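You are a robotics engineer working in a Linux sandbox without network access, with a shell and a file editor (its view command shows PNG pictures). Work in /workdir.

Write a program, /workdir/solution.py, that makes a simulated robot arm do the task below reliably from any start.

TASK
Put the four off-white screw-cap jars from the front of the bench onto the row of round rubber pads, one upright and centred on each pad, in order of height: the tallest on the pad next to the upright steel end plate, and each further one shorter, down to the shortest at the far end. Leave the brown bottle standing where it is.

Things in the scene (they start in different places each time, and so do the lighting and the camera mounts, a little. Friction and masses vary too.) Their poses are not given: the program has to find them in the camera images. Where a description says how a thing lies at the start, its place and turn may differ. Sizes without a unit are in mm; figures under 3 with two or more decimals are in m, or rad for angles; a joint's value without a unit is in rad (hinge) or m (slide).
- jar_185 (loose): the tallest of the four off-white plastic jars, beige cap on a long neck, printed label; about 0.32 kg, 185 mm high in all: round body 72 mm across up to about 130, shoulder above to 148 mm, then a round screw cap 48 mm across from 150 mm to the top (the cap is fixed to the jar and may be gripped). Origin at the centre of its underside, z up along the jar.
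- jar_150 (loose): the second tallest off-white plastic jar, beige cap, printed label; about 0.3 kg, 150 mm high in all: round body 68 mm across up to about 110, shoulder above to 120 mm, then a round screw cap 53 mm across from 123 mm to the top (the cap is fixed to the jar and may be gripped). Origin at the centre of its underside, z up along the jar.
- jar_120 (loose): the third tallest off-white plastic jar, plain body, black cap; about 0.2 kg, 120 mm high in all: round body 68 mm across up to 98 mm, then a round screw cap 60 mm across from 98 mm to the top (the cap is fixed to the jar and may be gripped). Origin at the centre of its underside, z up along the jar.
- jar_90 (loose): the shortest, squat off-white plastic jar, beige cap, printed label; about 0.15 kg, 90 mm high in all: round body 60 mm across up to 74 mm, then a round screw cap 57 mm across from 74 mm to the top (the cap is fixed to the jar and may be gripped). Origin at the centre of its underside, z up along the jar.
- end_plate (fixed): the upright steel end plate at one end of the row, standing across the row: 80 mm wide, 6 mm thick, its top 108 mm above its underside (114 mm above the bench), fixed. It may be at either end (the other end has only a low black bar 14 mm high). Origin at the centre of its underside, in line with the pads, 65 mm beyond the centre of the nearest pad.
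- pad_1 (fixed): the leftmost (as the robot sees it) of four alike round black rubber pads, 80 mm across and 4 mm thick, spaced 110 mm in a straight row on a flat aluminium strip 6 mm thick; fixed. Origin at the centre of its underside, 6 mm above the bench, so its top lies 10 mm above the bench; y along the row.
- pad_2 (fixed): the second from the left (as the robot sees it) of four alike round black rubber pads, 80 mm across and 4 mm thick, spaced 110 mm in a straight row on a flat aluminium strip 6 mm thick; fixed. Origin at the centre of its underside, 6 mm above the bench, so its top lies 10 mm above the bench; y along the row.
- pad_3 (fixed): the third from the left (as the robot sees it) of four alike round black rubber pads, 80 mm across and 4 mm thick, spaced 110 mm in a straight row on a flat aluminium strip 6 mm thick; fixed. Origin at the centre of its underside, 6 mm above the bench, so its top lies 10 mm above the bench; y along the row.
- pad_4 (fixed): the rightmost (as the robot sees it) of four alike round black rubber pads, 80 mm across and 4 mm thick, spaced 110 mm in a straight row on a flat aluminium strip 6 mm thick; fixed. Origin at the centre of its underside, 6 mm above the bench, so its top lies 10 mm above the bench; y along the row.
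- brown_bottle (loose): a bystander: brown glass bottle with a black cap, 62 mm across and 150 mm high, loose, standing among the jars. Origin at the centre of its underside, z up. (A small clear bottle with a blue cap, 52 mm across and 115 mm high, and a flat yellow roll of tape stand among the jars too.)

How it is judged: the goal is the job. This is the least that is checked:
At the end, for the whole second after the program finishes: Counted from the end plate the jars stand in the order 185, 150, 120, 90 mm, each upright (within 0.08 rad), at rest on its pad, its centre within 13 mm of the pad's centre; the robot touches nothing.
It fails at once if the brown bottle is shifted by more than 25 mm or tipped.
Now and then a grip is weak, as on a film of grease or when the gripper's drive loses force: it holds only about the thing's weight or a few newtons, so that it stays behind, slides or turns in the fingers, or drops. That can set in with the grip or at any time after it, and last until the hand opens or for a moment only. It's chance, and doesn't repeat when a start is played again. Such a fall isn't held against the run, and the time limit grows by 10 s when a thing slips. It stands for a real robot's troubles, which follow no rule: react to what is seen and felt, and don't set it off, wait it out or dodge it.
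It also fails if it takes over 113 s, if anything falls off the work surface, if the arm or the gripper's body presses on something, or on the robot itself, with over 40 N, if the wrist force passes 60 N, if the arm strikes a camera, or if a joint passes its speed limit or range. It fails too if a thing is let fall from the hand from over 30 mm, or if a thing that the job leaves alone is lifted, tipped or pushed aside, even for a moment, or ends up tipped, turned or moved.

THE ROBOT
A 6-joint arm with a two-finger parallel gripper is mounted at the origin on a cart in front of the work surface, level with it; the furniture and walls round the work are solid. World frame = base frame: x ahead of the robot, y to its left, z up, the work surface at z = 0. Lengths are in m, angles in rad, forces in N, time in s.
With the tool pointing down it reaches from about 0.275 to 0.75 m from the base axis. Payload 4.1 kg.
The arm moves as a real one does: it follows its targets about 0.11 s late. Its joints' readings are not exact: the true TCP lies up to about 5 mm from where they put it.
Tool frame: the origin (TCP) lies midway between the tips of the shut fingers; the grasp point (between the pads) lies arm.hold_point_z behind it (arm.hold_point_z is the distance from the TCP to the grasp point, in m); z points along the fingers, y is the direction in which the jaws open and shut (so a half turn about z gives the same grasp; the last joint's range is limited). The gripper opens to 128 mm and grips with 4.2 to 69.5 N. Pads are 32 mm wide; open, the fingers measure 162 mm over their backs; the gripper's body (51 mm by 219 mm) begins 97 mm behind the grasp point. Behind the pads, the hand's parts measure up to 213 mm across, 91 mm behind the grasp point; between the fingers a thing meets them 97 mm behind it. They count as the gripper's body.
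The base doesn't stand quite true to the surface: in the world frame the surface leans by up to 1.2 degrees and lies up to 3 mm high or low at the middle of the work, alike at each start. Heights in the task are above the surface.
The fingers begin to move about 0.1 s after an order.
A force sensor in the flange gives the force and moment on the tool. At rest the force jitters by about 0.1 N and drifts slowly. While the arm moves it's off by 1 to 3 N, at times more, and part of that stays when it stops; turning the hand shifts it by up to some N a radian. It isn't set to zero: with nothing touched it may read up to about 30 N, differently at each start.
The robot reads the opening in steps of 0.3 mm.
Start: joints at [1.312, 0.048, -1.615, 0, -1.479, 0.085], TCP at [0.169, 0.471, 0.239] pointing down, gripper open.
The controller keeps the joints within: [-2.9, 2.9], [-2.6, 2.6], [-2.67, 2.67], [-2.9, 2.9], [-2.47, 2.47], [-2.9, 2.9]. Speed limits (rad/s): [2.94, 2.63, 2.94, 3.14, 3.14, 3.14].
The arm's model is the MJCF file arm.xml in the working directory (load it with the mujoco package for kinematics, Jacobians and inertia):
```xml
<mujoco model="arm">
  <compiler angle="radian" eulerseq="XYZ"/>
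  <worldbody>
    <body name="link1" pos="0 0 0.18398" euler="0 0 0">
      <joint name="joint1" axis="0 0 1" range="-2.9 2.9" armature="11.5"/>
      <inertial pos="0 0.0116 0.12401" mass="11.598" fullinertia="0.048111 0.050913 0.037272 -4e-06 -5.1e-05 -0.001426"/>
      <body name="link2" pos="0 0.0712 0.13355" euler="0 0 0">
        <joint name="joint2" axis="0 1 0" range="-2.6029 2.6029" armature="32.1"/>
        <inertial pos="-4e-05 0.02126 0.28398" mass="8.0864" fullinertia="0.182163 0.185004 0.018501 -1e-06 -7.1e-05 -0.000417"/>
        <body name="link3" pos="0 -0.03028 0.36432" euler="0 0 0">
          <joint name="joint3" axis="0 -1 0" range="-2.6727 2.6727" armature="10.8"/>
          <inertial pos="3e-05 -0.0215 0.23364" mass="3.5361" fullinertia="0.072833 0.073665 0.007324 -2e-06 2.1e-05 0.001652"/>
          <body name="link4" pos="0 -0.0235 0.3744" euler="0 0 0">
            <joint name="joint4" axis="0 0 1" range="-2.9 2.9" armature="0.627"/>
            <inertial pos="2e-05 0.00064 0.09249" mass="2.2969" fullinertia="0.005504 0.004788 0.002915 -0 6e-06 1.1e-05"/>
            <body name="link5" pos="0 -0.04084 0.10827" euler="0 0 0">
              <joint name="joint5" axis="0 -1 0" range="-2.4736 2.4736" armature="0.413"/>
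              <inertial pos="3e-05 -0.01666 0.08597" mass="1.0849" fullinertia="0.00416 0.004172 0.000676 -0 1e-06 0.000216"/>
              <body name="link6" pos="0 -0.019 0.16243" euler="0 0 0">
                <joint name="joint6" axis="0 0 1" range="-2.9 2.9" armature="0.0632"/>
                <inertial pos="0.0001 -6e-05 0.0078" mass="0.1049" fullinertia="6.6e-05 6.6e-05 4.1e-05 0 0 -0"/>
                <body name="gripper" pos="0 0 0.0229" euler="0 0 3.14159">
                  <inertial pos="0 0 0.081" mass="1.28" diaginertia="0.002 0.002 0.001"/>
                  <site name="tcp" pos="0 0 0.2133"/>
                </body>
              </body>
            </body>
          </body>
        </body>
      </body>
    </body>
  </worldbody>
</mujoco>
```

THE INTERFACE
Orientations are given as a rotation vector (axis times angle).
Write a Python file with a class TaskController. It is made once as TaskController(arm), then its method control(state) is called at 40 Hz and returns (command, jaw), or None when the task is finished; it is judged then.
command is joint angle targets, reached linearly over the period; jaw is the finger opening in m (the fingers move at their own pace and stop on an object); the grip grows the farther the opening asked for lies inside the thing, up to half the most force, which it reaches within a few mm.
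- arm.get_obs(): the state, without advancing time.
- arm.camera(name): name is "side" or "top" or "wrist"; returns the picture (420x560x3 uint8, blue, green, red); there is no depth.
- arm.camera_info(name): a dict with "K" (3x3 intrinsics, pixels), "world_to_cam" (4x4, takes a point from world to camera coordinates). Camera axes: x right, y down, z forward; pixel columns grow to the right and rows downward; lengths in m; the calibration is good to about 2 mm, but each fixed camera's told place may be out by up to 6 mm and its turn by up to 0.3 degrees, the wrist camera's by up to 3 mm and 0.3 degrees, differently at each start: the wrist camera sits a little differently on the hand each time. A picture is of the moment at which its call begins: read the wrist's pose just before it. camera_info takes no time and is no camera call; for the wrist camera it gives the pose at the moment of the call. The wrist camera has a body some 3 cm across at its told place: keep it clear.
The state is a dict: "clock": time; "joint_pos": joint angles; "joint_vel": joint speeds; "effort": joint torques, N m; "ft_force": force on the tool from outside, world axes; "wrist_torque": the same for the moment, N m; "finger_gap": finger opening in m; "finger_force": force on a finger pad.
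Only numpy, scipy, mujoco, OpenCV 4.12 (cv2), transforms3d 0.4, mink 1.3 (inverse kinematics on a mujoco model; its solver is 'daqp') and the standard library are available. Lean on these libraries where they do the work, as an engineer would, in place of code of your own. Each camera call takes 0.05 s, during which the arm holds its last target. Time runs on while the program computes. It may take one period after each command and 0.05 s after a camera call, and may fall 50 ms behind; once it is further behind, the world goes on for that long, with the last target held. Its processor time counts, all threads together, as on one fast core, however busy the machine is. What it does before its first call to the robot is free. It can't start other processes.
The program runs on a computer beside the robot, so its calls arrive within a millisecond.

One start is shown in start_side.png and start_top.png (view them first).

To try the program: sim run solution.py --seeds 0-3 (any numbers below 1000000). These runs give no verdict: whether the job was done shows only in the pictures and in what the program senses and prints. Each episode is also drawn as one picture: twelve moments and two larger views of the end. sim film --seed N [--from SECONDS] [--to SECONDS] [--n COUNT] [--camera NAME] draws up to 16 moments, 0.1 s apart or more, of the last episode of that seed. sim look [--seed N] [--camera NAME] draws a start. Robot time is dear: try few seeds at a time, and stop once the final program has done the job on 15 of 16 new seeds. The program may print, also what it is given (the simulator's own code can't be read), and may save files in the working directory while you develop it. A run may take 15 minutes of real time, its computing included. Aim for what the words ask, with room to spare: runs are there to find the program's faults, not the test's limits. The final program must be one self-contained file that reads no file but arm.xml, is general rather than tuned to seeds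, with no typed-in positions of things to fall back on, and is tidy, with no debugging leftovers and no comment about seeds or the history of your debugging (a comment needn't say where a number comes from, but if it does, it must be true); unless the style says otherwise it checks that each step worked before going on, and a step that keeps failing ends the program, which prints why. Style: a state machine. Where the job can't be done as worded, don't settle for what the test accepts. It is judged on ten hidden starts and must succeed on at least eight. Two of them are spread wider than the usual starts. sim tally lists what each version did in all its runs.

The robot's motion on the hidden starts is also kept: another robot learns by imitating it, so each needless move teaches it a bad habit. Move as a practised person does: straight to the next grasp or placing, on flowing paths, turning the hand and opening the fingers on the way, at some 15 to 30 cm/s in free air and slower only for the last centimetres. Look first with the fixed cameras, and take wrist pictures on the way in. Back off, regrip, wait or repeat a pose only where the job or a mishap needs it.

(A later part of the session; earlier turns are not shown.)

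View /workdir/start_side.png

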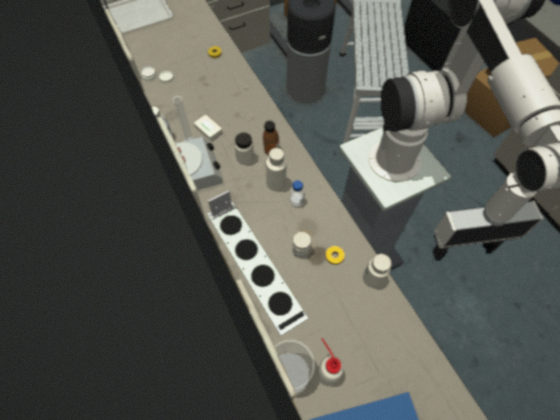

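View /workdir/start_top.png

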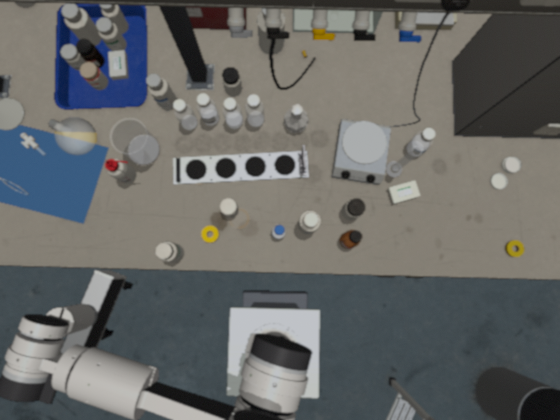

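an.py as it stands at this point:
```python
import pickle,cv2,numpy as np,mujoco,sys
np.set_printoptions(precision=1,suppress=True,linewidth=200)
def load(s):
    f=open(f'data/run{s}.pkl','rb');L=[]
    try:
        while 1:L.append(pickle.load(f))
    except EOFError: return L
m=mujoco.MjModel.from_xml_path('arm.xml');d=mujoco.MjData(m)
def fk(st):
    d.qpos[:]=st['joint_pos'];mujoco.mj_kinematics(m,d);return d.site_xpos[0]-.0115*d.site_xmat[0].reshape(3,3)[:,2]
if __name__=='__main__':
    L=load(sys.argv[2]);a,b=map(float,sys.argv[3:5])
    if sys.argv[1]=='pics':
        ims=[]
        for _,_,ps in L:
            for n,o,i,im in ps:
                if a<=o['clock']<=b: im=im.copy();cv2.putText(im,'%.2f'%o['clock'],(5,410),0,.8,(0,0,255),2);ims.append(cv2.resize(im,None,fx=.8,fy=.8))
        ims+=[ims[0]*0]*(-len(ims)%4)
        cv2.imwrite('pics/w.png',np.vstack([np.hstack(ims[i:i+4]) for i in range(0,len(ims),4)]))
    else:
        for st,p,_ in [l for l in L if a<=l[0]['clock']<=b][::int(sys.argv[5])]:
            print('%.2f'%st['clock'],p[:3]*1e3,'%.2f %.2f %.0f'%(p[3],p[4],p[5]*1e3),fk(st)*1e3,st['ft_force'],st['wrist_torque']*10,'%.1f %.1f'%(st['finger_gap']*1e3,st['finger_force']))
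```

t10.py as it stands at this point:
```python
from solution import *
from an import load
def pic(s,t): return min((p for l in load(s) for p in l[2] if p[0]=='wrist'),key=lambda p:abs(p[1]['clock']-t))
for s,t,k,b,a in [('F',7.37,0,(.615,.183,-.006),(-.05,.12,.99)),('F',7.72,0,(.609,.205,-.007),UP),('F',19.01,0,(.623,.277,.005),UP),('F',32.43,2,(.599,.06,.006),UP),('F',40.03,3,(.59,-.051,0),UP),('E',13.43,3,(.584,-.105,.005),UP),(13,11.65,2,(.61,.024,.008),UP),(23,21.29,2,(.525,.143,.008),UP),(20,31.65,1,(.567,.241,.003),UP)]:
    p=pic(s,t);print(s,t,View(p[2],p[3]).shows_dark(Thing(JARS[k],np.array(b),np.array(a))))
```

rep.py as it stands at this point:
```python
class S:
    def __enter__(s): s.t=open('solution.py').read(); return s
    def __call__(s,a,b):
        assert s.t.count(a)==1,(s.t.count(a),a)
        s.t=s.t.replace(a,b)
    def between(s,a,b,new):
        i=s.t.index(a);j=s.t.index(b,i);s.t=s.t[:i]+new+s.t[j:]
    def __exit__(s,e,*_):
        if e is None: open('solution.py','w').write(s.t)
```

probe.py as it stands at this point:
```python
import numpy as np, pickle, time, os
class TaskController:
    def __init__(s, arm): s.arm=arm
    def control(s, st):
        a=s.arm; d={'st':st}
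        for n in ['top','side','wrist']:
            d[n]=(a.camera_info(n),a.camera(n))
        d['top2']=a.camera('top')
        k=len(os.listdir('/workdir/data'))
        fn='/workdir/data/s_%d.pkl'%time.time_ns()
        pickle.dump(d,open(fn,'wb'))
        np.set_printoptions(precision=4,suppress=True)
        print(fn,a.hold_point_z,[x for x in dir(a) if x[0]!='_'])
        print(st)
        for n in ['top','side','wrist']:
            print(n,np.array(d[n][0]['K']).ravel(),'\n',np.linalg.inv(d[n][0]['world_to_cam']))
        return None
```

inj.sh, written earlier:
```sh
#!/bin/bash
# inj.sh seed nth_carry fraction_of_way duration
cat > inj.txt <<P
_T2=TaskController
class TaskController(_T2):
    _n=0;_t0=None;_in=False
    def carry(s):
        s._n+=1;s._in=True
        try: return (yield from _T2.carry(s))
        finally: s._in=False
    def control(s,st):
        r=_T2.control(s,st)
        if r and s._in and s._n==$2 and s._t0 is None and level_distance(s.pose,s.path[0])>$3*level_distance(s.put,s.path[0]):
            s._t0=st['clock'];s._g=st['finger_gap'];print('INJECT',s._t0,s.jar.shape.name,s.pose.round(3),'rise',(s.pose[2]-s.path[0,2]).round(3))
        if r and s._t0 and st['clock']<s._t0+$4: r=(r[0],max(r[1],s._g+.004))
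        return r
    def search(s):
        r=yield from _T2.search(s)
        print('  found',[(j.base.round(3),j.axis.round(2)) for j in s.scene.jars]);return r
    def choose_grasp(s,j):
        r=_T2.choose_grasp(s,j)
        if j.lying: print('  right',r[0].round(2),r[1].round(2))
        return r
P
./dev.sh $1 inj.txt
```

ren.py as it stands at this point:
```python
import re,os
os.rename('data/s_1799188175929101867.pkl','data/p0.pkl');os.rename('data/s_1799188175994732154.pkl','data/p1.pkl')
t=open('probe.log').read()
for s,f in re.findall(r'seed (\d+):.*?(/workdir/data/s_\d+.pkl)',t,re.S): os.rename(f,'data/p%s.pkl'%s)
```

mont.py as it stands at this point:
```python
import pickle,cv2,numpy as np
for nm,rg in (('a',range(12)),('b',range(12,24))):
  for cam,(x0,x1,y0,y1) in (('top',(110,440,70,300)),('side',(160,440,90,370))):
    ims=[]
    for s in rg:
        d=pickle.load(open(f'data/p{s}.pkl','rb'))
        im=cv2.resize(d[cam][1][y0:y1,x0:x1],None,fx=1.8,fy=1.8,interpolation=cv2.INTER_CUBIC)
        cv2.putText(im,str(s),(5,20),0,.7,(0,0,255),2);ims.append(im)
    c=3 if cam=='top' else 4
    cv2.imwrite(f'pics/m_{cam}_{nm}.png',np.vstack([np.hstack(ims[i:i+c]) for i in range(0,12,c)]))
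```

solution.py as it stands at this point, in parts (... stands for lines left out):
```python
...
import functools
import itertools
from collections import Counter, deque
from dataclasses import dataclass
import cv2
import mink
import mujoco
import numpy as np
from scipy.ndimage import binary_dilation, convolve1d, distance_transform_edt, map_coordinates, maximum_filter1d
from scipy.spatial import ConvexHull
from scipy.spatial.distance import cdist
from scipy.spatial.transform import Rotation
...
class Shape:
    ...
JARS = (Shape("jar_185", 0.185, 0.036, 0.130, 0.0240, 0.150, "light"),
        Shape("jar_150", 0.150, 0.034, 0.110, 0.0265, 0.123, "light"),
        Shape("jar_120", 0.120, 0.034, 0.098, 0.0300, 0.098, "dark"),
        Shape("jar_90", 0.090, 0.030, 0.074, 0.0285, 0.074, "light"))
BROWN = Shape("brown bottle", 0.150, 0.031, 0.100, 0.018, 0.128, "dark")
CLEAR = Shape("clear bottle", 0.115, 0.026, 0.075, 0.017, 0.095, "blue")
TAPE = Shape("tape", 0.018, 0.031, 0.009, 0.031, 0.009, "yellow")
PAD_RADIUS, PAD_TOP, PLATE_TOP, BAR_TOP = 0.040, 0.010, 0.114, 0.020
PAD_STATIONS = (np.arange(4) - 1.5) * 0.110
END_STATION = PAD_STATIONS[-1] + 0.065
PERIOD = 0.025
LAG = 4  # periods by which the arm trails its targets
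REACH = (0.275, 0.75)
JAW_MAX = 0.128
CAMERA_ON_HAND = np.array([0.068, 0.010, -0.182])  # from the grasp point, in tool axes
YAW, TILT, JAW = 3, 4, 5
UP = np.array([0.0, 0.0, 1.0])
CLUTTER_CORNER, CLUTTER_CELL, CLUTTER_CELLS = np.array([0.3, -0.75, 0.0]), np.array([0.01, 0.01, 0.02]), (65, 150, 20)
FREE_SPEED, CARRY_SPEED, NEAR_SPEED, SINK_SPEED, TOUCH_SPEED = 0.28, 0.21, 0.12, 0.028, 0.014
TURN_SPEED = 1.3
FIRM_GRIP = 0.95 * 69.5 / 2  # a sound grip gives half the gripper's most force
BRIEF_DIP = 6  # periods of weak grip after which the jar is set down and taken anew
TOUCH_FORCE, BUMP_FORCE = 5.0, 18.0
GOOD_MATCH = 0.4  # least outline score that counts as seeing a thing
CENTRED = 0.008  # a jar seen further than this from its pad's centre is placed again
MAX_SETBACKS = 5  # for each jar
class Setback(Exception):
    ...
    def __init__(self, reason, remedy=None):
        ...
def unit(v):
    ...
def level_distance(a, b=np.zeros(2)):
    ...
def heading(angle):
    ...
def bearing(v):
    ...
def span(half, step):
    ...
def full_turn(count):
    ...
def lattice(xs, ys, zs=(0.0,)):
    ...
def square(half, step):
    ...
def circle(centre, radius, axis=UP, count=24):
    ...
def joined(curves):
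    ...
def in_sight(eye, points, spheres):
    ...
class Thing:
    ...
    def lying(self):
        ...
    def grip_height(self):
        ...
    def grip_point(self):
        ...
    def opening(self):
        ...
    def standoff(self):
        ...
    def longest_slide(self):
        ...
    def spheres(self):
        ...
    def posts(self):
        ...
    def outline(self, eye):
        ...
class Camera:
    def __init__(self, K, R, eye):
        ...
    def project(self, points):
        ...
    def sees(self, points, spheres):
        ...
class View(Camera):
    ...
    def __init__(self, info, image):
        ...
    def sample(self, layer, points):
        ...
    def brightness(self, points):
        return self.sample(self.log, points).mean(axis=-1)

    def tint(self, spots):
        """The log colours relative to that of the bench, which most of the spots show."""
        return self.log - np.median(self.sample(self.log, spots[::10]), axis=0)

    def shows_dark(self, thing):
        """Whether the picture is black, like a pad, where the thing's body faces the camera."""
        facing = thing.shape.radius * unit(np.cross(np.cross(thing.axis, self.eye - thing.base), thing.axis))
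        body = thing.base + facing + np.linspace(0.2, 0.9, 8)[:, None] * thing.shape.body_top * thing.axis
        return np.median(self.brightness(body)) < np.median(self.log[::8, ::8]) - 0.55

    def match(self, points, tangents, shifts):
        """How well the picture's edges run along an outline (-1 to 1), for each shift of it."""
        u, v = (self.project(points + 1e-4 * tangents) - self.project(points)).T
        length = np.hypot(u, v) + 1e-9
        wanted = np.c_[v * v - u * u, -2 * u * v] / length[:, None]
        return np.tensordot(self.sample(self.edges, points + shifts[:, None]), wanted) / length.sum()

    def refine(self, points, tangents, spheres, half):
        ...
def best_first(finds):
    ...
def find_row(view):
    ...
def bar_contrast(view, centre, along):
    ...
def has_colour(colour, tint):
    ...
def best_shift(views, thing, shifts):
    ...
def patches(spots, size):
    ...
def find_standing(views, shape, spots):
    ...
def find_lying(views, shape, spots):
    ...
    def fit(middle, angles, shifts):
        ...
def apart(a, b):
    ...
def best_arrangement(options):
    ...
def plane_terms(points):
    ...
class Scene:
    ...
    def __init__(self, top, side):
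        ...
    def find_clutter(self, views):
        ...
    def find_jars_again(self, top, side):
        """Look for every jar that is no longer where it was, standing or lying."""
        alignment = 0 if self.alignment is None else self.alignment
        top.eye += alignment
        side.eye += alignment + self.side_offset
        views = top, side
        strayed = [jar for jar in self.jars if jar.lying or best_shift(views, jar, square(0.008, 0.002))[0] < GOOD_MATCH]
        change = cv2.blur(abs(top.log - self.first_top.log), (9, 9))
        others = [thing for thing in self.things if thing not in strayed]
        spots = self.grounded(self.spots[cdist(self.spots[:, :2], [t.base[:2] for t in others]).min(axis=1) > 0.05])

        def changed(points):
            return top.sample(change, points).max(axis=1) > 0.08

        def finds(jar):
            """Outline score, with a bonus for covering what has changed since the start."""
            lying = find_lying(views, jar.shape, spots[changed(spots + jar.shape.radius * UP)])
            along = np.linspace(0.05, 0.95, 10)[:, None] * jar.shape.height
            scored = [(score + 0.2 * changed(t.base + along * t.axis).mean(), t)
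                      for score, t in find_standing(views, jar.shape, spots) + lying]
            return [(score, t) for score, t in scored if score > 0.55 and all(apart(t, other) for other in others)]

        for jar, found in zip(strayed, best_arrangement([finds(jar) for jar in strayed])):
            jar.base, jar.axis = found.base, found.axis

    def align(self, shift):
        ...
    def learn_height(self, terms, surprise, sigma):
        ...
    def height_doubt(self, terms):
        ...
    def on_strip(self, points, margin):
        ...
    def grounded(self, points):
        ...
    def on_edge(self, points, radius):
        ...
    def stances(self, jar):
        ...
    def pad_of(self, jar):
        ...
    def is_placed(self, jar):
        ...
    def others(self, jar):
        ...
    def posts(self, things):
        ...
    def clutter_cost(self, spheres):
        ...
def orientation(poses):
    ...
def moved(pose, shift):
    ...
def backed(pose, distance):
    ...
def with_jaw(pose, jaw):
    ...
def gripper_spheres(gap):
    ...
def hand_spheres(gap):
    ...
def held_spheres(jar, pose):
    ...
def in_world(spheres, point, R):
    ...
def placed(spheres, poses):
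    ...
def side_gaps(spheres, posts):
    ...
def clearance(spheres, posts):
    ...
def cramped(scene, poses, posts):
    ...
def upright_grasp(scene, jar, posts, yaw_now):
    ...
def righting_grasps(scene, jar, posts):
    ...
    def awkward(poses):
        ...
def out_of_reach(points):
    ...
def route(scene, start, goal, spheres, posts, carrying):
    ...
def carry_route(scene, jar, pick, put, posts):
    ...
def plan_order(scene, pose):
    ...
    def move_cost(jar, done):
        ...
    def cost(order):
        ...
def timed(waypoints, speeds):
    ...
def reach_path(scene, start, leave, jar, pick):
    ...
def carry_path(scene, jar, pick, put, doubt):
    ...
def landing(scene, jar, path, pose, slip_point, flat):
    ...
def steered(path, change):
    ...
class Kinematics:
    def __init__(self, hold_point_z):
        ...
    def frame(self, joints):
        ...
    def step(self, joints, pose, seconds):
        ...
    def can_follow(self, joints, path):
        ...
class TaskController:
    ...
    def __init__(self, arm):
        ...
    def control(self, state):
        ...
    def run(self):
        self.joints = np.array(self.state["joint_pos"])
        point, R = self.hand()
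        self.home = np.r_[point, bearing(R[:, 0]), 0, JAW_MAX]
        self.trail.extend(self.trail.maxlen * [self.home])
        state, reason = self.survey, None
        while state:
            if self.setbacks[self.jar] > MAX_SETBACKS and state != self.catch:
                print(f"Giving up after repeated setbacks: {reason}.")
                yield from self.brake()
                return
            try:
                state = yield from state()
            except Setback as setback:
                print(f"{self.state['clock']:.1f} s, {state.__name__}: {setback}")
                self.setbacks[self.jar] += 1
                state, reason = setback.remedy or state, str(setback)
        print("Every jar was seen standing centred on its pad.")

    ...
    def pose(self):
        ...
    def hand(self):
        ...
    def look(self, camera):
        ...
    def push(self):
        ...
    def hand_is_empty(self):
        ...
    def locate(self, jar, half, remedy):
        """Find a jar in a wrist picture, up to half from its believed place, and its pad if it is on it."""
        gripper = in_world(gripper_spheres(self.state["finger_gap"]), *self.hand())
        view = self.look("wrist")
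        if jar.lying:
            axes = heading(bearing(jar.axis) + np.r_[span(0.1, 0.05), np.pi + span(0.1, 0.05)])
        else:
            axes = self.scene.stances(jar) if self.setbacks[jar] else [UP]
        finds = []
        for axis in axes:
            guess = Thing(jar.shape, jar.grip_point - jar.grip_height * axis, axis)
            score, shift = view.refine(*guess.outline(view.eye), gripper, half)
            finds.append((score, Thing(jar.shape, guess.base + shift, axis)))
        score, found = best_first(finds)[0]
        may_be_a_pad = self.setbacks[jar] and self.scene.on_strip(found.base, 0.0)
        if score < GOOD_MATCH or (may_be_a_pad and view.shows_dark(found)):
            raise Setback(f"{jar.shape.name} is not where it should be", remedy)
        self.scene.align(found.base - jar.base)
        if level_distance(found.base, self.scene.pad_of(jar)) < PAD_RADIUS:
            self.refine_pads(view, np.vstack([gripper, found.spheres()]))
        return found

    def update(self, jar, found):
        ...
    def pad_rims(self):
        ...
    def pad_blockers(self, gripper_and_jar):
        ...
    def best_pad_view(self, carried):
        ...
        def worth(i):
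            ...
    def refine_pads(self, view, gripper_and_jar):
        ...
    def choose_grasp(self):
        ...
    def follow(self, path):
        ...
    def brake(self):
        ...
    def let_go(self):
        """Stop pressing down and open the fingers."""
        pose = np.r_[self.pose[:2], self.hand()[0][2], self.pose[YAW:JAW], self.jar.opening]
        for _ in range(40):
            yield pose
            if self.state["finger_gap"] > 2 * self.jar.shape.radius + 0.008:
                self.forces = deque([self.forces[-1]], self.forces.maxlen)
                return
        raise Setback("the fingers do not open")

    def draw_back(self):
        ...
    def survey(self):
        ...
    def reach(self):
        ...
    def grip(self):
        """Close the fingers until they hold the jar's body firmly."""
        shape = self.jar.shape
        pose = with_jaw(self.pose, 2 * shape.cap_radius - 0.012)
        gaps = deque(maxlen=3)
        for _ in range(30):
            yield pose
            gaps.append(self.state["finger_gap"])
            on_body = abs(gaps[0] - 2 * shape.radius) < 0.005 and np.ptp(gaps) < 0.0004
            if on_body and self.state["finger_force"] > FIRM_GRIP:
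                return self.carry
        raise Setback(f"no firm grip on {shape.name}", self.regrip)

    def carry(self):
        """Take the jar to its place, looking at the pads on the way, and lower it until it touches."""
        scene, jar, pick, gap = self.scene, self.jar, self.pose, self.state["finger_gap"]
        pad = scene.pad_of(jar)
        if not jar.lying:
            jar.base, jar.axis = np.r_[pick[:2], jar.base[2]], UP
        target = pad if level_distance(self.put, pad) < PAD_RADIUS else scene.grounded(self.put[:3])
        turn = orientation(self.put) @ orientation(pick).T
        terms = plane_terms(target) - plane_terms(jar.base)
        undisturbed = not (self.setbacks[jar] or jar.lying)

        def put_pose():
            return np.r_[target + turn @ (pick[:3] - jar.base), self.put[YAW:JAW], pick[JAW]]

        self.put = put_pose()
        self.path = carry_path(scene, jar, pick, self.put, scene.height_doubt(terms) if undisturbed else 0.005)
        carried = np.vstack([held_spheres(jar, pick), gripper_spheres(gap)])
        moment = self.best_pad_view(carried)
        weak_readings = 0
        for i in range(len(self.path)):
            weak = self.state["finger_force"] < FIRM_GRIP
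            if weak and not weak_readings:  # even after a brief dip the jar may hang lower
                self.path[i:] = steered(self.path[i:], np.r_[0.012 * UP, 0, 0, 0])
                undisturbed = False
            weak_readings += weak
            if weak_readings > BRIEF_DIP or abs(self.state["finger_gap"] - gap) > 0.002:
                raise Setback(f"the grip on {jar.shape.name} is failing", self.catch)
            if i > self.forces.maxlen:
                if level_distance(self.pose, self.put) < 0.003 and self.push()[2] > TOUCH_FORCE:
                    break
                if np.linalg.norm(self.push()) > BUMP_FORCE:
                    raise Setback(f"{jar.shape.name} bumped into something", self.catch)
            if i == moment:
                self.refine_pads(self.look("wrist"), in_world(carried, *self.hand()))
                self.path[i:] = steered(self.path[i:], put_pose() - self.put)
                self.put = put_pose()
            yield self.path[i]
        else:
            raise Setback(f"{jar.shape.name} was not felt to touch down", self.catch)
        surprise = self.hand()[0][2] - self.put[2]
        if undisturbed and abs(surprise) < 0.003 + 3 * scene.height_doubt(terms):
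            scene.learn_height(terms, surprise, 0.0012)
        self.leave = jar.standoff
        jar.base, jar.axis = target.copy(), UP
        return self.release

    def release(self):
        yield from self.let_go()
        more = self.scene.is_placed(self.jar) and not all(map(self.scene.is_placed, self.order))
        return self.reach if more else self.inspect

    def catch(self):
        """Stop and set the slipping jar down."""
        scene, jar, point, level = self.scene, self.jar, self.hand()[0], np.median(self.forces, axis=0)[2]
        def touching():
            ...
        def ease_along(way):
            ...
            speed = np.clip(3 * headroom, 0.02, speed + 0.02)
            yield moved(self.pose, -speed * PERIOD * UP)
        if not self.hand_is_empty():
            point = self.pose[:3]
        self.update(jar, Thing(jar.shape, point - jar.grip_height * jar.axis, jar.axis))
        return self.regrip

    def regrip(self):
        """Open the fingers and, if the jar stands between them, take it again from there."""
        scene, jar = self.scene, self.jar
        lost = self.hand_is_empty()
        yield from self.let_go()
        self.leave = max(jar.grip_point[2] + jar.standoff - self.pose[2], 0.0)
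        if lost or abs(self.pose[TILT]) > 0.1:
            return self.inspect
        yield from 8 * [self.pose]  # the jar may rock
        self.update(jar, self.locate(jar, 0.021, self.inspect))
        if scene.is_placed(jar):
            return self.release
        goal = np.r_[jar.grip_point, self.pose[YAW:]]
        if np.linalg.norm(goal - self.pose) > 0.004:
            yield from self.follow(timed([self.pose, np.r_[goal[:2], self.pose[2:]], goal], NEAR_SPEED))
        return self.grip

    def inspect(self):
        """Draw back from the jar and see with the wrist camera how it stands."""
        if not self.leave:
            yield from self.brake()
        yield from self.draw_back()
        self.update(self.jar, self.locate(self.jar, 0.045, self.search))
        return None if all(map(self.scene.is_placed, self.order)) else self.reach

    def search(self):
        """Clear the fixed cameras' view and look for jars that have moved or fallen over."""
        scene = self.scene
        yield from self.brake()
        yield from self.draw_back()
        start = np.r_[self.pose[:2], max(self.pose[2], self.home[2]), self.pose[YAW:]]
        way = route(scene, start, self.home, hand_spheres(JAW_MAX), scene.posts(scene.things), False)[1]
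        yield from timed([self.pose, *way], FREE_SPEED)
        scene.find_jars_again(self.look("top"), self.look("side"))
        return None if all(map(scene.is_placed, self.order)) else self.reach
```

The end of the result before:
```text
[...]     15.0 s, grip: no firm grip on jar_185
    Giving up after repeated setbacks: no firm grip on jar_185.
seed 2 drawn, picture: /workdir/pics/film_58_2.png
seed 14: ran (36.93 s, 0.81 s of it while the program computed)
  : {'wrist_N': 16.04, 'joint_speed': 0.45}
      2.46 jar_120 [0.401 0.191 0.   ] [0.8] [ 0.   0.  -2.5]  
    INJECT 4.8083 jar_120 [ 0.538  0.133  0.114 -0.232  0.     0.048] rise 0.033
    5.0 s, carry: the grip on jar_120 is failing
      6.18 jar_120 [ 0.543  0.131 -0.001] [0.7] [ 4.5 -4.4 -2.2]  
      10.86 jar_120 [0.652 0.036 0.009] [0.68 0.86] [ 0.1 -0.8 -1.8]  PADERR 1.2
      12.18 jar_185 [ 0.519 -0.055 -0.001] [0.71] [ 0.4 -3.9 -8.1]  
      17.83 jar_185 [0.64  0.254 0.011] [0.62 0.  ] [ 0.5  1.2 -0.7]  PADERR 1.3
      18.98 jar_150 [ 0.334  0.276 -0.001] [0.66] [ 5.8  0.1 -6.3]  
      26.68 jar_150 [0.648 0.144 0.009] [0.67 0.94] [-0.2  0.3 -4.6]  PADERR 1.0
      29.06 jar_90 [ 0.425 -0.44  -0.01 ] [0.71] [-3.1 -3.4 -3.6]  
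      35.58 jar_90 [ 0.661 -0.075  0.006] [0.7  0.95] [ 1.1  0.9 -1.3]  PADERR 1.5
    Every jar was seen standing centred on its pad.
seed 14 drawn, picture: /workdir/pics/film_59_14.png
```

```bash
cd /workdir; python an.py log 2 5.8 11.4 6; python an.py pics 2 8 12; cp pics/w.png pics/w2.png; cat >> t10.py <<'E'
ims=[]
for s,t,k,b,a in [('F',7.37,0,(.615,.183,-.006),(-.05,.12,.99)),('F',7.72,0,(.609,.205,-.007),UP)]:
    p=pic(s,t);v=View(p[2],p[3]);im=p[3].copy()
    for q in v.project(Thing(JARS[k],np.array(b),np.array(a)).outline(v.eye)[0]): cv2.circle(im,tuple(q.astype(int)),2,(0,0,255),-1)
    ims.append(im)
a=np.hstack(ims);b=cv2.imread('pics/w2.png')[:,:1344]
cv2.imwrite('pics/w.png',np.vstack([cv2.resize(a,(1344,504)),b]))
E
python t10.py >/dev/null
```

View /workdir/pics/w.png

```text
5.81 [570.7 200.7 143.7] 1.23 0.00 36 [573.5 205.1 144.6] [ -0.2  -2.4 -12. ] [-0.1  1.6 -0.4] 67.6 34.4
5.96 [570.2 200.  143.9] 1.23 0.00 36 [569.5 199.2 145.1] [ -1.   -2.1 -11.1] [-0.4  1.9 -0.2] 67.6 34.4
6.11 [569.2 198.9 147.2] 1.23 0.00 36 [570.6 199.6 144.8] [ -0.1  -1.5 -11.2] [ 0.8  1.2 -0.2] 67.6 34.4
6.26 [561.1 191.3 154.3] 1.23 0.00 36 [568.9 198.6 146.5] [  0.9  -2.9 -11.7] [ 1.3  0.8 -0.3] 67.6 34.4
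6.41 [541.7 177.4 158.4] 1.23 0.00 36 [559.6 190.2 153.4] [  0.8  -1.7 -11.5] [ 1.3 -0.5 -0.3] 67.6 34.4
6.56 [522.7 167.7 158.7] 1.23 0.00 36 [538.6 175.7 158.8] [  1.5  -3.1 -11.9] [ 0.1  1.2 -0.4] 67.6 34.4
6.71 [515.3 165.  158.7] 1.23 0.00 36 [519.1 166.1 160.6] [  0.2  -2.5 -12.5] [-0.1  3.1 -0.3] 67.6 34.4
6.86 [514.8 164.9 157.2] 1.23 0.00 36 [515.  164.4 161.1] [  0.2  -2.2 -10.3] [ 0.3  1.6 -0.3] 67.6 34.4
7.01 [514.8 164.9 154.2] 1.23 0.00 36 [516.2 165.1 156.9] [  0.4  -2.5 -10.4] [ 0.7  0.8 -0.4] 67.6 34.4
7.16 [514.8 164.9 151.2] 1.23 0.00 36 [515.2 164.9 152.2] [ -0.1  -2.1 -10.6] [ 0.6  1.2 -0.3] 67.6 34.4
7.31 [514.8 164.9 148.2] 1.23 0.00 36 [514.6 164.8 149.7] [ -0.5  -2.2 -10.6] [ 0.5  1.1 -0.3] 67.6 34.4
7.46 [514.8 164.9 145.2] 1.23 0.00 36 [515.  164.9 148. ] [ -0.2  -1.8 -10.9] [ 0.5  1.1 -0.3] 67.6 34.4
7.61 [514.8 164.9 142.2] 1.23 0.00 36 [515.1 165.  145.4] [ 0.2 -2.4 -9.9] [ 0.6  1.1 -0.4] 67.6 34.4
7.76 [514.8 164.9 139.2] 1.23 0.00 36 [514.8 164.9 141.8] [ -0.9  -2.3 -11.3] [ 0.5  1.2 -0.4] 67.6 34.4
7.91 [514.8 164.9 136.2] 1.23 0.00 36 [514.8 164.9 138.6] [ -0.6  -2.7 -11. ] [ 0.6  1.2 -0.4] 67.6 34.4
8.06 [514.8 164.9 133.2] 1.23 0.00 36 [514.8 164.9 135.7] [ -0.1  -1.8 -10. ] [ 0.5  1.  -0.3] 67.6 34.4
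8.21 [514.8 164.9 135.3] 1.23 0.00 104 [515.3 165.1 135. ] [ 0.7 -1.8 -7.7] [ 0.8 -0.4 -0.3] 69.1 0.1
8.36 [514.8 164.9 135.3] 1.23 0.00 104 [515.1 165.  135. ] [-0.7 -2.1 -8.3] [ 0.7  1.1 -0.2] 95.5 0.0
8.56 [514.8 164.8 135.3] 1.23 0.00 104 [514.8 164.9 135. ] [-0.  -2.4 -8.4] [ 0.7  1.1 -0.3] 103.9 0.0
8.71 [515.4 162.5 134.9] 1.23 0.00 104 [514.8 164.9 135. ] [-0.1 -2.3 -8.7] [ 0.8  1.2 -0.4] 103.9 0.0
8.86 [516.8 157.2 130. ] 1.23 0.00 104 [515.4 162.5 134.8] [-0.6 -2.1 -7.9] [ 0.9  1.4 -0.3] 103.9 0.0
9.01 [517.7 153.7 119.4] 1.23 0.00 104 [517.8 156.9 130. ] [-1.4 -2.1 -7.4] [ 0.6  1.  -0.4] 103.9 0.0
9.16 [517.8 153.3 111.8] 1.23 0.00 104 [517.5 153.  117.8] [ 0.2 -3.8 -9.5] [ 0.4  1.1 -0.4] 103.9 0.0
9.31 [517.8 153.3 110.3] 1.23 0.00 104 [516.3 152.3 109.3] [-0.1 -2.3 -9. ] [ 0.7  1.3 -0.4] 103.9 0.0
9.46 [517.8 153.3 110.3] 1.23 0.00 36 [517.2 152.7 109.2] [-0.1 -2.3 -7.7] [ 0.6  1.  -0.4] 102.4 0.0
9.61 [517.8 153.3 110.3] 1.23 0.00 36 [517.8 153.1 110.3] [-0.1 -2.7 -8. ] [ 0.4  0.6 -0.3] 75.8 0.0
9.76 [517.8 153.3 110.3] 1.23 0.00 36 [518.  153.3 110.5] [ -0.6  -2.4 -10.1] [ 1.   0.7 -0.3] 65.0 33.2
9.91 [517.8 153.3 110.3] 1.23 0.00 36 [517.9 153.3 110.5] [ -0.5  -2.5 -10.3] [ 1.   0.7 -0.3] 65.0 33.1
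10.06 [517.8 153.3 110.3] 1.23 0.00 36 [517.9 153.3 110.5] [ -0.4  -2.4 -10.3] [ 0.9  0.8 -0.4] 65.0 33.1
10.21 [517.8 153.3 110.5] 1.23 0.00 104 [517.9 153.4 110.5] [-0.9 -2.2 -8.5] [ 1.   1.4 -0.4] 66.6 0.1
10.36 [517.8 153.3 110.5] 1.23 0.00 104 [518.  153.4 110.6] [-0.2 -2.5 -8.4] [ 0.7  1.1 -0.3] 93.2 0.0
10.51 [517.8 153.3 110.5] 1.23 0.00 36 [518.  153.4 110.6] [-0.3 -2.3 -8.3] [ 0.7  1.1 -0.4] 103.4 0.0
10.71 [517.8 153.3 110.5] 1.23 0.00 36 [518.  153.4 110.6] [ 0.  -2.1 -8.5] [ 0.7  1.3 -0.3] 99.3 0.0
10.86 [517.8 153.3 110.5] 1.23 0.00 36 [517.9 153.3 110.6] [-0.5 -2.3 -8.2] [ 0.8  1.2 -0.3] 70.7 0.0
11.01 [517.8 153.3 110.5] 1.23 0.00 36 [517.9 153.3 110.6] [-0.1 -2.8 -8.7] [ 0.3  0.5 -0.3] 65.0 33.1
11.16 [517.8 153.3 110.5] 1.23 0.00 36 [517.9 153.3 110.6] [-0.1 -2.8 -8.8] [ 0.3  0.5 -0.3] 65.0 33.1
11.31 [517.8 153.3 110.6] 1.23 0.00 104 [517.8 153.3 110.6] [ 0.1 -2.8 -8.5] [ 0.5  0.3 -0.3] 65.0 33.2
```

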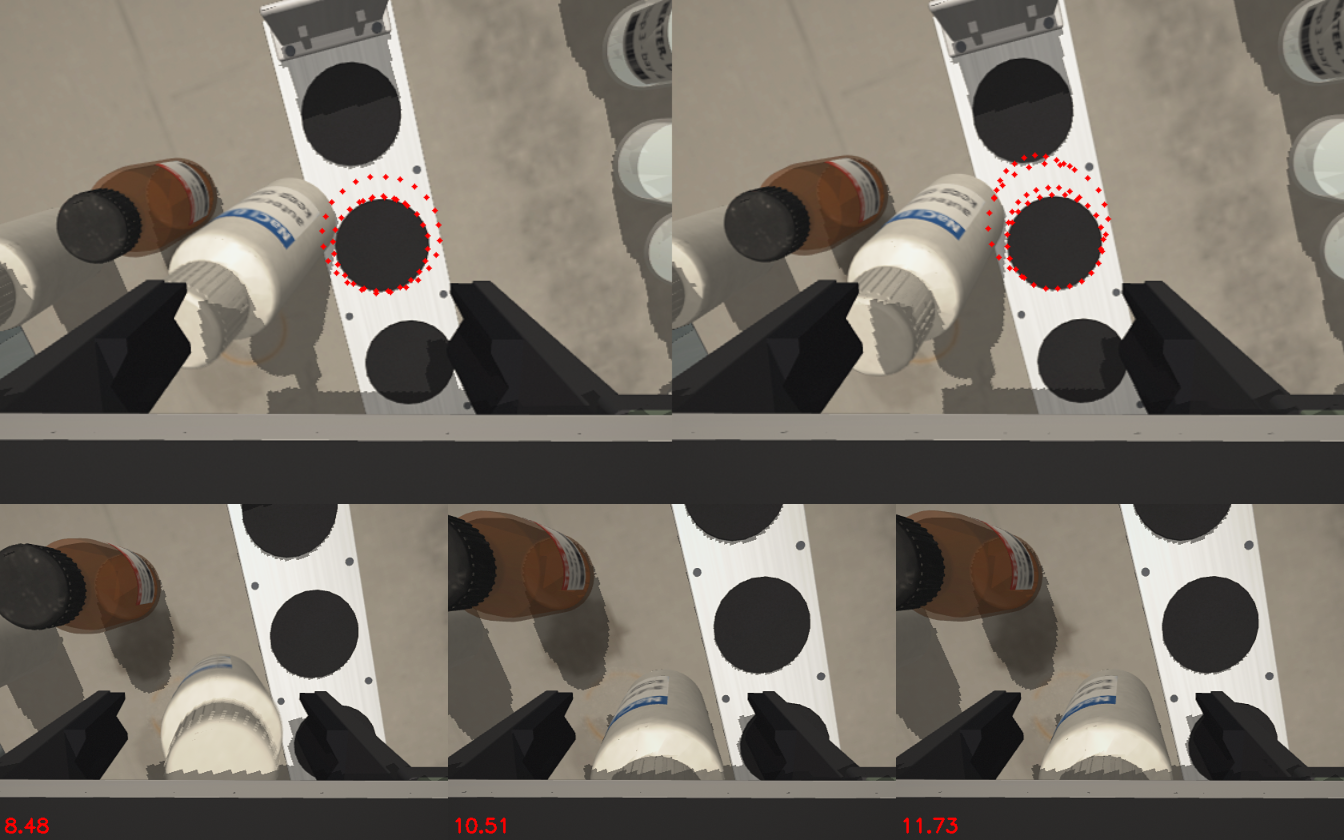

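```bash
cd /workdir; export OMP_NUM_THREADS=1; python - <<'E'
from rep import S
with S() as r:
    r.between('    def shows_dark','    def match(self','''    def cap_too_dark(self, jar):
        """Whether the picture is black, like a pad, where the jar should have a light cap."""
        cap = circle(jar.base + jar.shape.height * jar.axis, 0.6 * jar.shape.cap_radius, jar.axis)[0]
        return jar.shape.cap_colour == "light" and self.brightness(cap).max() < np.median(self.log[::8, ::8]) - 0.45

''')
    r('''        may_be_a_pad = self.setbacks[jar] and self.scene.on_strip(found.base, 0.0)
        if score < GOOD_MATCH or (may_be_a_pad and view.shows_dark(found)):
''','''        may_be_a_pad = half > 0.02 and not jar.lying and self.scene.on_strip(found.base, 0.03)
        if score < GOOD_MATCH or (may_be_a_pad and view.cap_too_dark(found)):
''')
    r('''        pose = np.r_[self.pose[:2], self.hand()[0][2], self.pose[YAW:JAW], self.jar.opening]
''','''        point, R = self.hand()
        self.leave = max(self.jar.standoff - (self.jar.grip_point - point) @ R[:, 2], 0.0)
        pose = np.r_[self.pose[:2], point[2], self.pose[YAW:JAW], self.jar.opening]
''')
    r("        self.leave = jar.standoff\n","")
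    r('''raise Setback(f"no firm grip on {shape.name}", self.regrip)''','''raise Setback(f"no firm grip on {shape.name}", self.regrip if on_body else self.release)''')
    r('''    def release(self):
''','''    def release(self):
        """Let go, and flow on to the next jar if this one is believed to be on its pad."""
''')
    r.between('    def regrip(self)','    def search(self)','''    def regrip(self):
        """Open the fingers and, if the jar has hardly moved between them, take it again from there."""
        jar = self.jar
        in_place = not (jar.lying or self.hand_is_empty()) and self.pose[2] < jar.grip_point[2] + 0.012
        yield from self.let_go()
        if not in_place:
            return self.inspect
        if self.scene.is_placed(jar):
            return self.release
        found = self.locate(jar, 0.009, self.inspect)
        if level_distance(found.grip_point, self.pose) > 0.006:
            return self.inspect
        if self.pose[2] > jar.grip_point[2] + 0.004:
            yield from self.follow(timed([self.pose, np.r_[jar.grip_point, self.pose[YAW:]]], NEAR_SPEED))
        return self.grip

    def inspect(self):
        """Draw back from the jar and see with the wrist camera how it stands; after a mishap, until it is still."""
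        jar = self.jar
        if not self.leave:
            yield from self.brake()
        yield from self.draw_back()
        self.update(jar, self.locate(jar, 0.045, self.search))
        for _ in range(10 if self.setbacks[jar] else 0):
            yield from 4 * [self.pose]
            before = jar.grip_point
            self.update(jar, self.locate(jar, 0.027, self.search))
            if level_distance(jar.grip_point, before) < 0.002:
                break
        return None if all(map(self.scene.is_placed, self.order)) else self.reach

''')
E
sed -i 's/shows_dark/cap_too_dark/' t10.py; python t10.py; (./inj.sh 2 1 0.45 0.2; ./inj.sh 0 1 0.4 0.6) | grep -v "touch \|1 run"
```

```text
F 7.37 True
F 7.72 True
F 19.01 False
F 32.43 False
F 40.03 False
E 13.43 False
13 11.65 False
23 21.29 False
20 31.65 False
seed 2: ran (36.89 s, 0.89 s of it while the program computed)
  : {'wrist_N': 17.41, 'joint_speed': 0.37}
      2.79 jar_185 [0.498 0.163 0.   ] [0.85] [  0.    0.  -10.7]  
    INJECT 5.0167 jar_185 [0.567 0.196 0.142 1.231 0.    0.036] rise 0.033
    5.2 s, carry: the grip on jar_185 is failing
      9.12 jar_185 [ 0.515  0.165 -0.004] [0.86] [-14.3 -38.   -6.9]  
      9.27 jar_185 [ 0.5    0.127 -0.004] [0.8] [-0.1  0.  -8. ]  
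      9.62 jar_185 [ 0.5    0.127 -0.004] [0.82] [ 0.5  0.1 -6.6]  
      14.54 jar_185 [0.619 0.278 0.007] [0.87 0.  ] [ 1.2  0.9 -2.9]  PADERR 1.5
      15.57 jar_150 [ 0.355  0.247 -0.004] [0.69] [-5.1  2.5 -4.5]  
      20.99 jar_150 [0.609 0.167 0.007] [0.73 0.97] [ 1.5 -0.7 -3.4]  PADERR 2.5
      22.62 jar_120 [ 0.385 -0.217 -0.002] [0.72] [-8.1  0.1 -8.1]  
      27.94 jar_120 [0.599 0.059 0.006] [0.78 0.96] [ 0.3  0.9 -0.3]  PADERR 1.7
      29.64 jar_90 [ 0.389 -0.333 -0.01 ] [0.66] [-8.5  1.  -0.9]  
      35.54 jar_90 [ 0.59  -0.052  0.004] [0.75 0.98] [-0.1  0.9 -3.6]  PADERR 1.7
    Every jar was seen standing centred on its pad.
seed 2 drawn, picture: /workdir/pics/film_60_2.png
seed 0: ran (38.45 s, 0.82 s of it while the program computed)
  : {'wrist_N': 18.79, 'joint_speed': 0.25}
      2.12 jar_150 [0.439 0.479 0.   ] [0.76] [ 0.   0.  -8.5]  
    INJECT 4.6 jar_150 [0.496 0.331 0.123 1.028 0.    0.041] rise 0.034
    4.8 s, carry: the grip on jar_150 is failing
      6.62 jar_150 [ 0.498  0.326 -0.004] [0.75] [-4.8 -6.3  1.3]  
      6.78 jar_150 [ 0.493  0.319 -0.004] [0.74] [-0.2 -1.3  1.1]  
      6.78 jar_150 [ 0.493  0.318 -0.004] [0.75] [0.1 1.1 1.7]  
    8.6 s, carry: the grip on jar_150 is failing
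      10.47 jar_150 [ 0.493  0.319 -0.004] [0.54] [-0.3 -4.4  7.4]  
      14.97 jar_150 [0.616 0.135 0.009] [0.53 0.98] [-1.3 -4.7 -1.4]  PADERR 4.7
      16.90 jar_90 [ 0.442 -0.301  0.002] [0.64] [-1.9 -0.1 -9.2]  
      22.73 jar_90 [ 0.593 -0.085  0.007] [0.63 0.97] [ 0.1  0.4 -0.2]  PADERR 0.4
      23.38 jar_120 [ 0.463 -0.126 -0.005] [0.67] [-4.5  2.2  0.9]  
    24.9 s, carry: the grip on jar_120 is failing
      26.68 jar_120 [ 0.459 -0.123 -0.005] [0.56] [1.8 0.4 1.5]  
      30.93 jar_120 [0.605 0.025 0.008] [0.67 0.97] [ 0.7  0.2 -0.4]  PADERR 0.8
      31.82 jar_185 [ 0.421  0.163 -0.003] [0.63] [-2.4 -1.8 -0.4]  
      37.10 jar_185 [0.627 0.244 0.009] [0.65 0.97] [-0.2 -0.  -0.8]  PADERR 1.2
    Every jar was seen standing centred on its pad.
seed 0 drawn, picture: /workdir/pics/film_61_0.png
```

```bash
cd /workdir; export OMP_NUM_THREADS=1; python - <<'E'
from rep import S
with S() as r:
    r('''        print("Every jar was seen standing centred on its pad.")
''','''        worst = max(level_distance(jar.base, self.scene.pad_of(jar)) for jar in self.order)
        print(f"Every jar was seen standing on its pad, at most {1000 * worst:.1f} mm off centre.")
''')
    r("may_be_a_pad = half > 0.02 and not jar.lying and self.scene.on_strip(found.base, 0.03)","may_be_a_pad = self.setbacks[jar] and not jar.lying and self.scene.on_strip(found.base, 0.03)")
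E
sim run probe.py --seeds 24-47 > probe.log; cat > t11.py <<'E'
import re,os,pickle,solution,ast
from solution import *
for s,f in re.findall(r'seed (\d+):.*?(/workdir/data/s_\d+.pkl)',open('probe.log').read(),re.S):
    if os.path.exists(f): os.rename(f,'data/p%s.pkl'%s)
def ba(o):
    best=best_arrangement(o);sc=lambda c:sum(a for a,_ in c);ok=[c for c in itertools.product(*o) if all(apart(a[1],b[1]) for a,b in itertools.combinations(c,2))]
    b=max(ok,key=sc);alt=[sc(c) for c in ok if any(level_distance(x[1].base,y.base)>.03 for x,y in zip(c,best))]
    print('n',len(best),'min %.2f margin %.2f'%(min(a for a,_ in b),sc(b)-max(alt,default=0)),end=' ');return best
solution.best_arrangement=ba
for s in range(48):
    d=pickle.load(open(f'data/p{s}.pkl','rb'));print(s,end=': ');v=View(*d['top']),View(*d['side']);S=Scene(*v)
    c=S.pads.mean(0);al=unit(S.pads[-1]-S.pads[0]);print('bar %.2f'%np.diff([sum(bar_contrast(w,c+e*END_STATION*al,al) for w in v) for e in(-1,1)])[0],end='\n' if s%3==2 else ' | ')
t=open('solution.py').read()
names={n.name for n in ast.walk(ast.parse(t)) if isinstance(n,(ast.FunctionDef,ast.alias))}|set(re.findall(r'\b[A-Z_]{3,}\b',t))
print('unused:',[n for n in names if len(re.findall(r'\b%s\b'%n,t))<2]);print([i+1 for i,l in enumerate(t.split('\n')) if len(l)>120])
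E
python t11.py; grep -n "#\|print(" solution.py
```

```text
0: n 7 min 0.61 margin 0.13 bar 1.36 | 1: n 7 min 0.68 margin 0.30 bar 1.27 | 2: n 7 min 0.65 margin 0.31 bar 1.46
3: n 7 min 0.63 margin 0.28 bar 1.52 | 4: n 7 min 0.69 margin 0.16 bar 1.58 | 5: n 7 min 0.62 margin 0.24 bar 1.65
6: n 7 min 0.68 margin 0.21 bar 1.59 | 7: n 7 min 0.70 margin 0.26 bar 1.52 | 8: n 7 min 0.70 margin 0.36 bar 1.22
9: n 7 min 0.64 margin 0.36 bar 1.37 | 10: n 7 min 0.58 margin 0.18 bar 1.38 | 11: n 7 min 0.66 margin 0.32 bar 2.05
12: n 7 min 0.69 margin 0.33 bar 1.72 | 13: n 7 min 0.63 margin 0.32 bar 1.37 | 14: n 7 min 0.67 margin 0.31 bar 1.21
15: n 7 min 0.62 margin 0.32 bar 1.03 | 16: n 7 min 0.73 margin 0.35 bar 1.19 | 17: n 7 min 0.60 margin 0.37 bar 1.77
18: n 7 min 0.65 margin 0.30 bar 1.95 | 19: n 7 min 0.68 margin 0.27 bar 1.39 | 20: n 7 min 0.62 margin 0.26 bar 1.27
21: n 7 min 0.58 margin 0.30 bar 1.43 | 22: n 7 min 0.68 margin 0.25 bar 1.97 | 23: n 7 min 0.68 margin 0.30 bar 1.21
24: n 7 min 0.70 margin 0.40 bar 1.85 | 25: n 7 min 0.69 margin 0.27 bar 1.22 | 26: n 7 min 0.65 margin 0.33 bar 1.20
27: n 7 min 0.70 margin 0.31 bar 2.34 | 28: n 7 min 0.64 margin 0.24 bar 1.79 | 29: n 7 min 0.63 margin 0.23 bar 1.60
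30: n 7 min 0.59 margin 0.32 bar 1.70 | 31: n 7 min 0.62 margin 0.31 bar 1.99 | 32: n 7 min 0.63 margin 0.19 bar 1.46
33: n 7 min 0.64 margin 0.31 bar 1.29 | 34: n 7 min 0.67 margin 0.32 bar 1.40 | 35: n 7 min 0.60 margin 0.26 bar 1.18
36: n 7 min 0.65 margin 0.28 bar 1.74 | 37: n 7 min 0.66 margin 0.34 bar 1.26 | 38: n 7 min 0.61 margin 0.31 bar 2.15
39: n 7 min 0.63 margin 0.34 bar 1.65 | 40: n 7 min 0.71 margin 0.29 bar 2.01 | 41: n 7 min 0.58 margin 0.28 bar 1.47
42: n 7 min 0.62 margin 0.36 bar 1.81 | 43: n 7 min 0.63 margin 0.25 bar 1.43 | 44: n 7 min 0.69 margin 0.27 bar 2.01
45: n 7 min 0.66 margin 0.27 bar 1.31 | 46: n 7 min 0.67 margin 0.31 bar 1.49 | 47: n 7 min 0.64 margin 0.22 bar 1.89
unused: ['control', 'ZYX', 'numpy', 'INTER_LINEAR']
[416]
52:LAG = 4  # periods by which the arm trails its targets
55:CAMERA_ON_HAND = np.array([0.068, 0.010, -0.182])  # from the grasp point, in tool axes
62:FIRM_GRIP = 0.95 * 69.5 / 2  # a sound grip gives half the gripper's most force
63:BRIEF_DIP = 6  # periods of weak grip after which the jar is set down and taken anew
65:GOOD_MATCH = 0.4  # least outline score that counts as seeing a thing
66:CENTRED = 0.008  # a jar seen further than this from its pad's centre is placed again
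67:MAX_SETBACKS = 5  # for each jar
78:# ---------------------------------------------------------------- geometry
181:            rims = [low] if self.lying and high == s.body_top else [low, high]  # side on, the shoulder shows no edge
199:# ---------------------------------------------------------------- vision
500:# ---------------------------------------------------------------- planning
749:# ---------------------------------------------------------------- state machine
762:        self.trail = deque(maxlen=12)  # the latest poses asked for
764:        self.jar = None  # the jar being dealt with
765:        self.put = None  # the pose in which it is to be let go
766:        self.path = None  # the way there
767:        self.leave = 0.0  # how far the open hand must draw back to be clear of it
789:                print(f"Giving up after repeated setbacks: {reason}.")
795:                print(f"{self.state['clock']:.1f} s, {state.__name__}: {setback}")
799:        print(f"Every jar was seen standing on its pad, at most {1000 * worst:.1f} mm off centre.")
801:    # Senses
875:    # Pieces of motion
922:    # States
990:            if weak and not weak_readings:  # even after a brief dip the jar may hang lower
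```

```bash
cd /workdir; python - <<'E'
from rep import S
with S() as r:
    r("strayed = [jar for jar in self.jars if","strayed = [jar for jar in self.jars\n                   if")
E
sim run solution.py --seeds 1000-1007 | sed 's/peaks (.*limit)//' | grep -v printed | tee f1.log
```

```text
seed 1000: ran (33.67 s, 0.87 s of it while the program computed)
  : {'wrist_N': 19.29, 'joint_speed': 0.28}
    3.6 s, carry: the grip on jar_90 is failing
    Every jar was seen standing on its pad, at most 3.6 mm off centre.
seed 1001: ran (32.92 s, 0.95 s of it while the program computed)
  : {'wrist_N': 17.28, 'joint_speed': 0.39}
    Every jar was seen standing on its pad, at most 5.3 mm off centre.
seed 1002: ran (43.54 s, 0.99 s of it while the program computed)
  : {'wrist_N': 19.83, 'joint_speed': 0.5}
    27.1 s, reach: jar_90 is off the centre of its pad
    Every jar was seen standing on its pad, at most 3.8 mm off centre.
seed 1003: ran (35.38 s, 0.9 s of it while the program computed)
  : {'wrist_N': 16.35, 'joint_speed': 0.35}
    10.7 s, carry: the grip on jar_120 is failing
    Every jar was seen standing on its pad, at most 3.1 mm off centre.
seed 1004: ran (33.42 s, 0.9 s of it while the program computed)
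  : {'wrist_N': 17.64, 'joint_speed': 0.35}
    11.4 s, carry: the grip on jar_90 is failing
    25.3 s, reach: jar_150 is off the centre of its pad
    Every jar was seen standing on its pad, at most 2.5 mm off centre.
seed 1005: ran (33.22 s, 0.84 s of it while the program computed)
  : {'wrist_N': 21.53, 'joint_speed': 0.3}
    17.5 s, carry: the grip on jar_90 is failing
    25.3 s, reach: jar_90 is off the centre of its pad
    Every jar was seen standing on its pad, at most 5.0 mm off centre.
seed 1006: ran (31.13 s, 0.83 s of it while the program computed)
  : {'wrist_N': 16.59, 'joint_speed': 0.35}
    Every jar was seen standing on its pad, at most 3.7 mm off centre.
seed 1007: ran (35.12 s, 0.87 s of it while the program computed)
  : {'wrist_N': 15.17, 'joint_speed': 0.48}
    23.7 s, carry: the grip on jar_120 is failing
    Every jar was seen standing on its pad, at most 5.4 mm off centre.
seed 1000 drawn, picture: /workdir/pics/film_93_1000.png
seed 1001 drawn, picture: /workdir/pics/film_93_1001.png
seed 1002 drawn, picture: /workdir/pics/film_93_1002.png
seed 1003 drawn, picture: /workdir/pics/film_93_1003.png
seed 1004 drawn, picture: /workdir/pics/film_93_1004.png
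seed 1005 drawn, picture: /workdir/pics/film_93_1005.png
seed 1006 drawn, picture: /workdir/pics/film_93_1006.png
seed 1007 drawn, picture: /workdir/pics/film_93_1007.png
8 run
```

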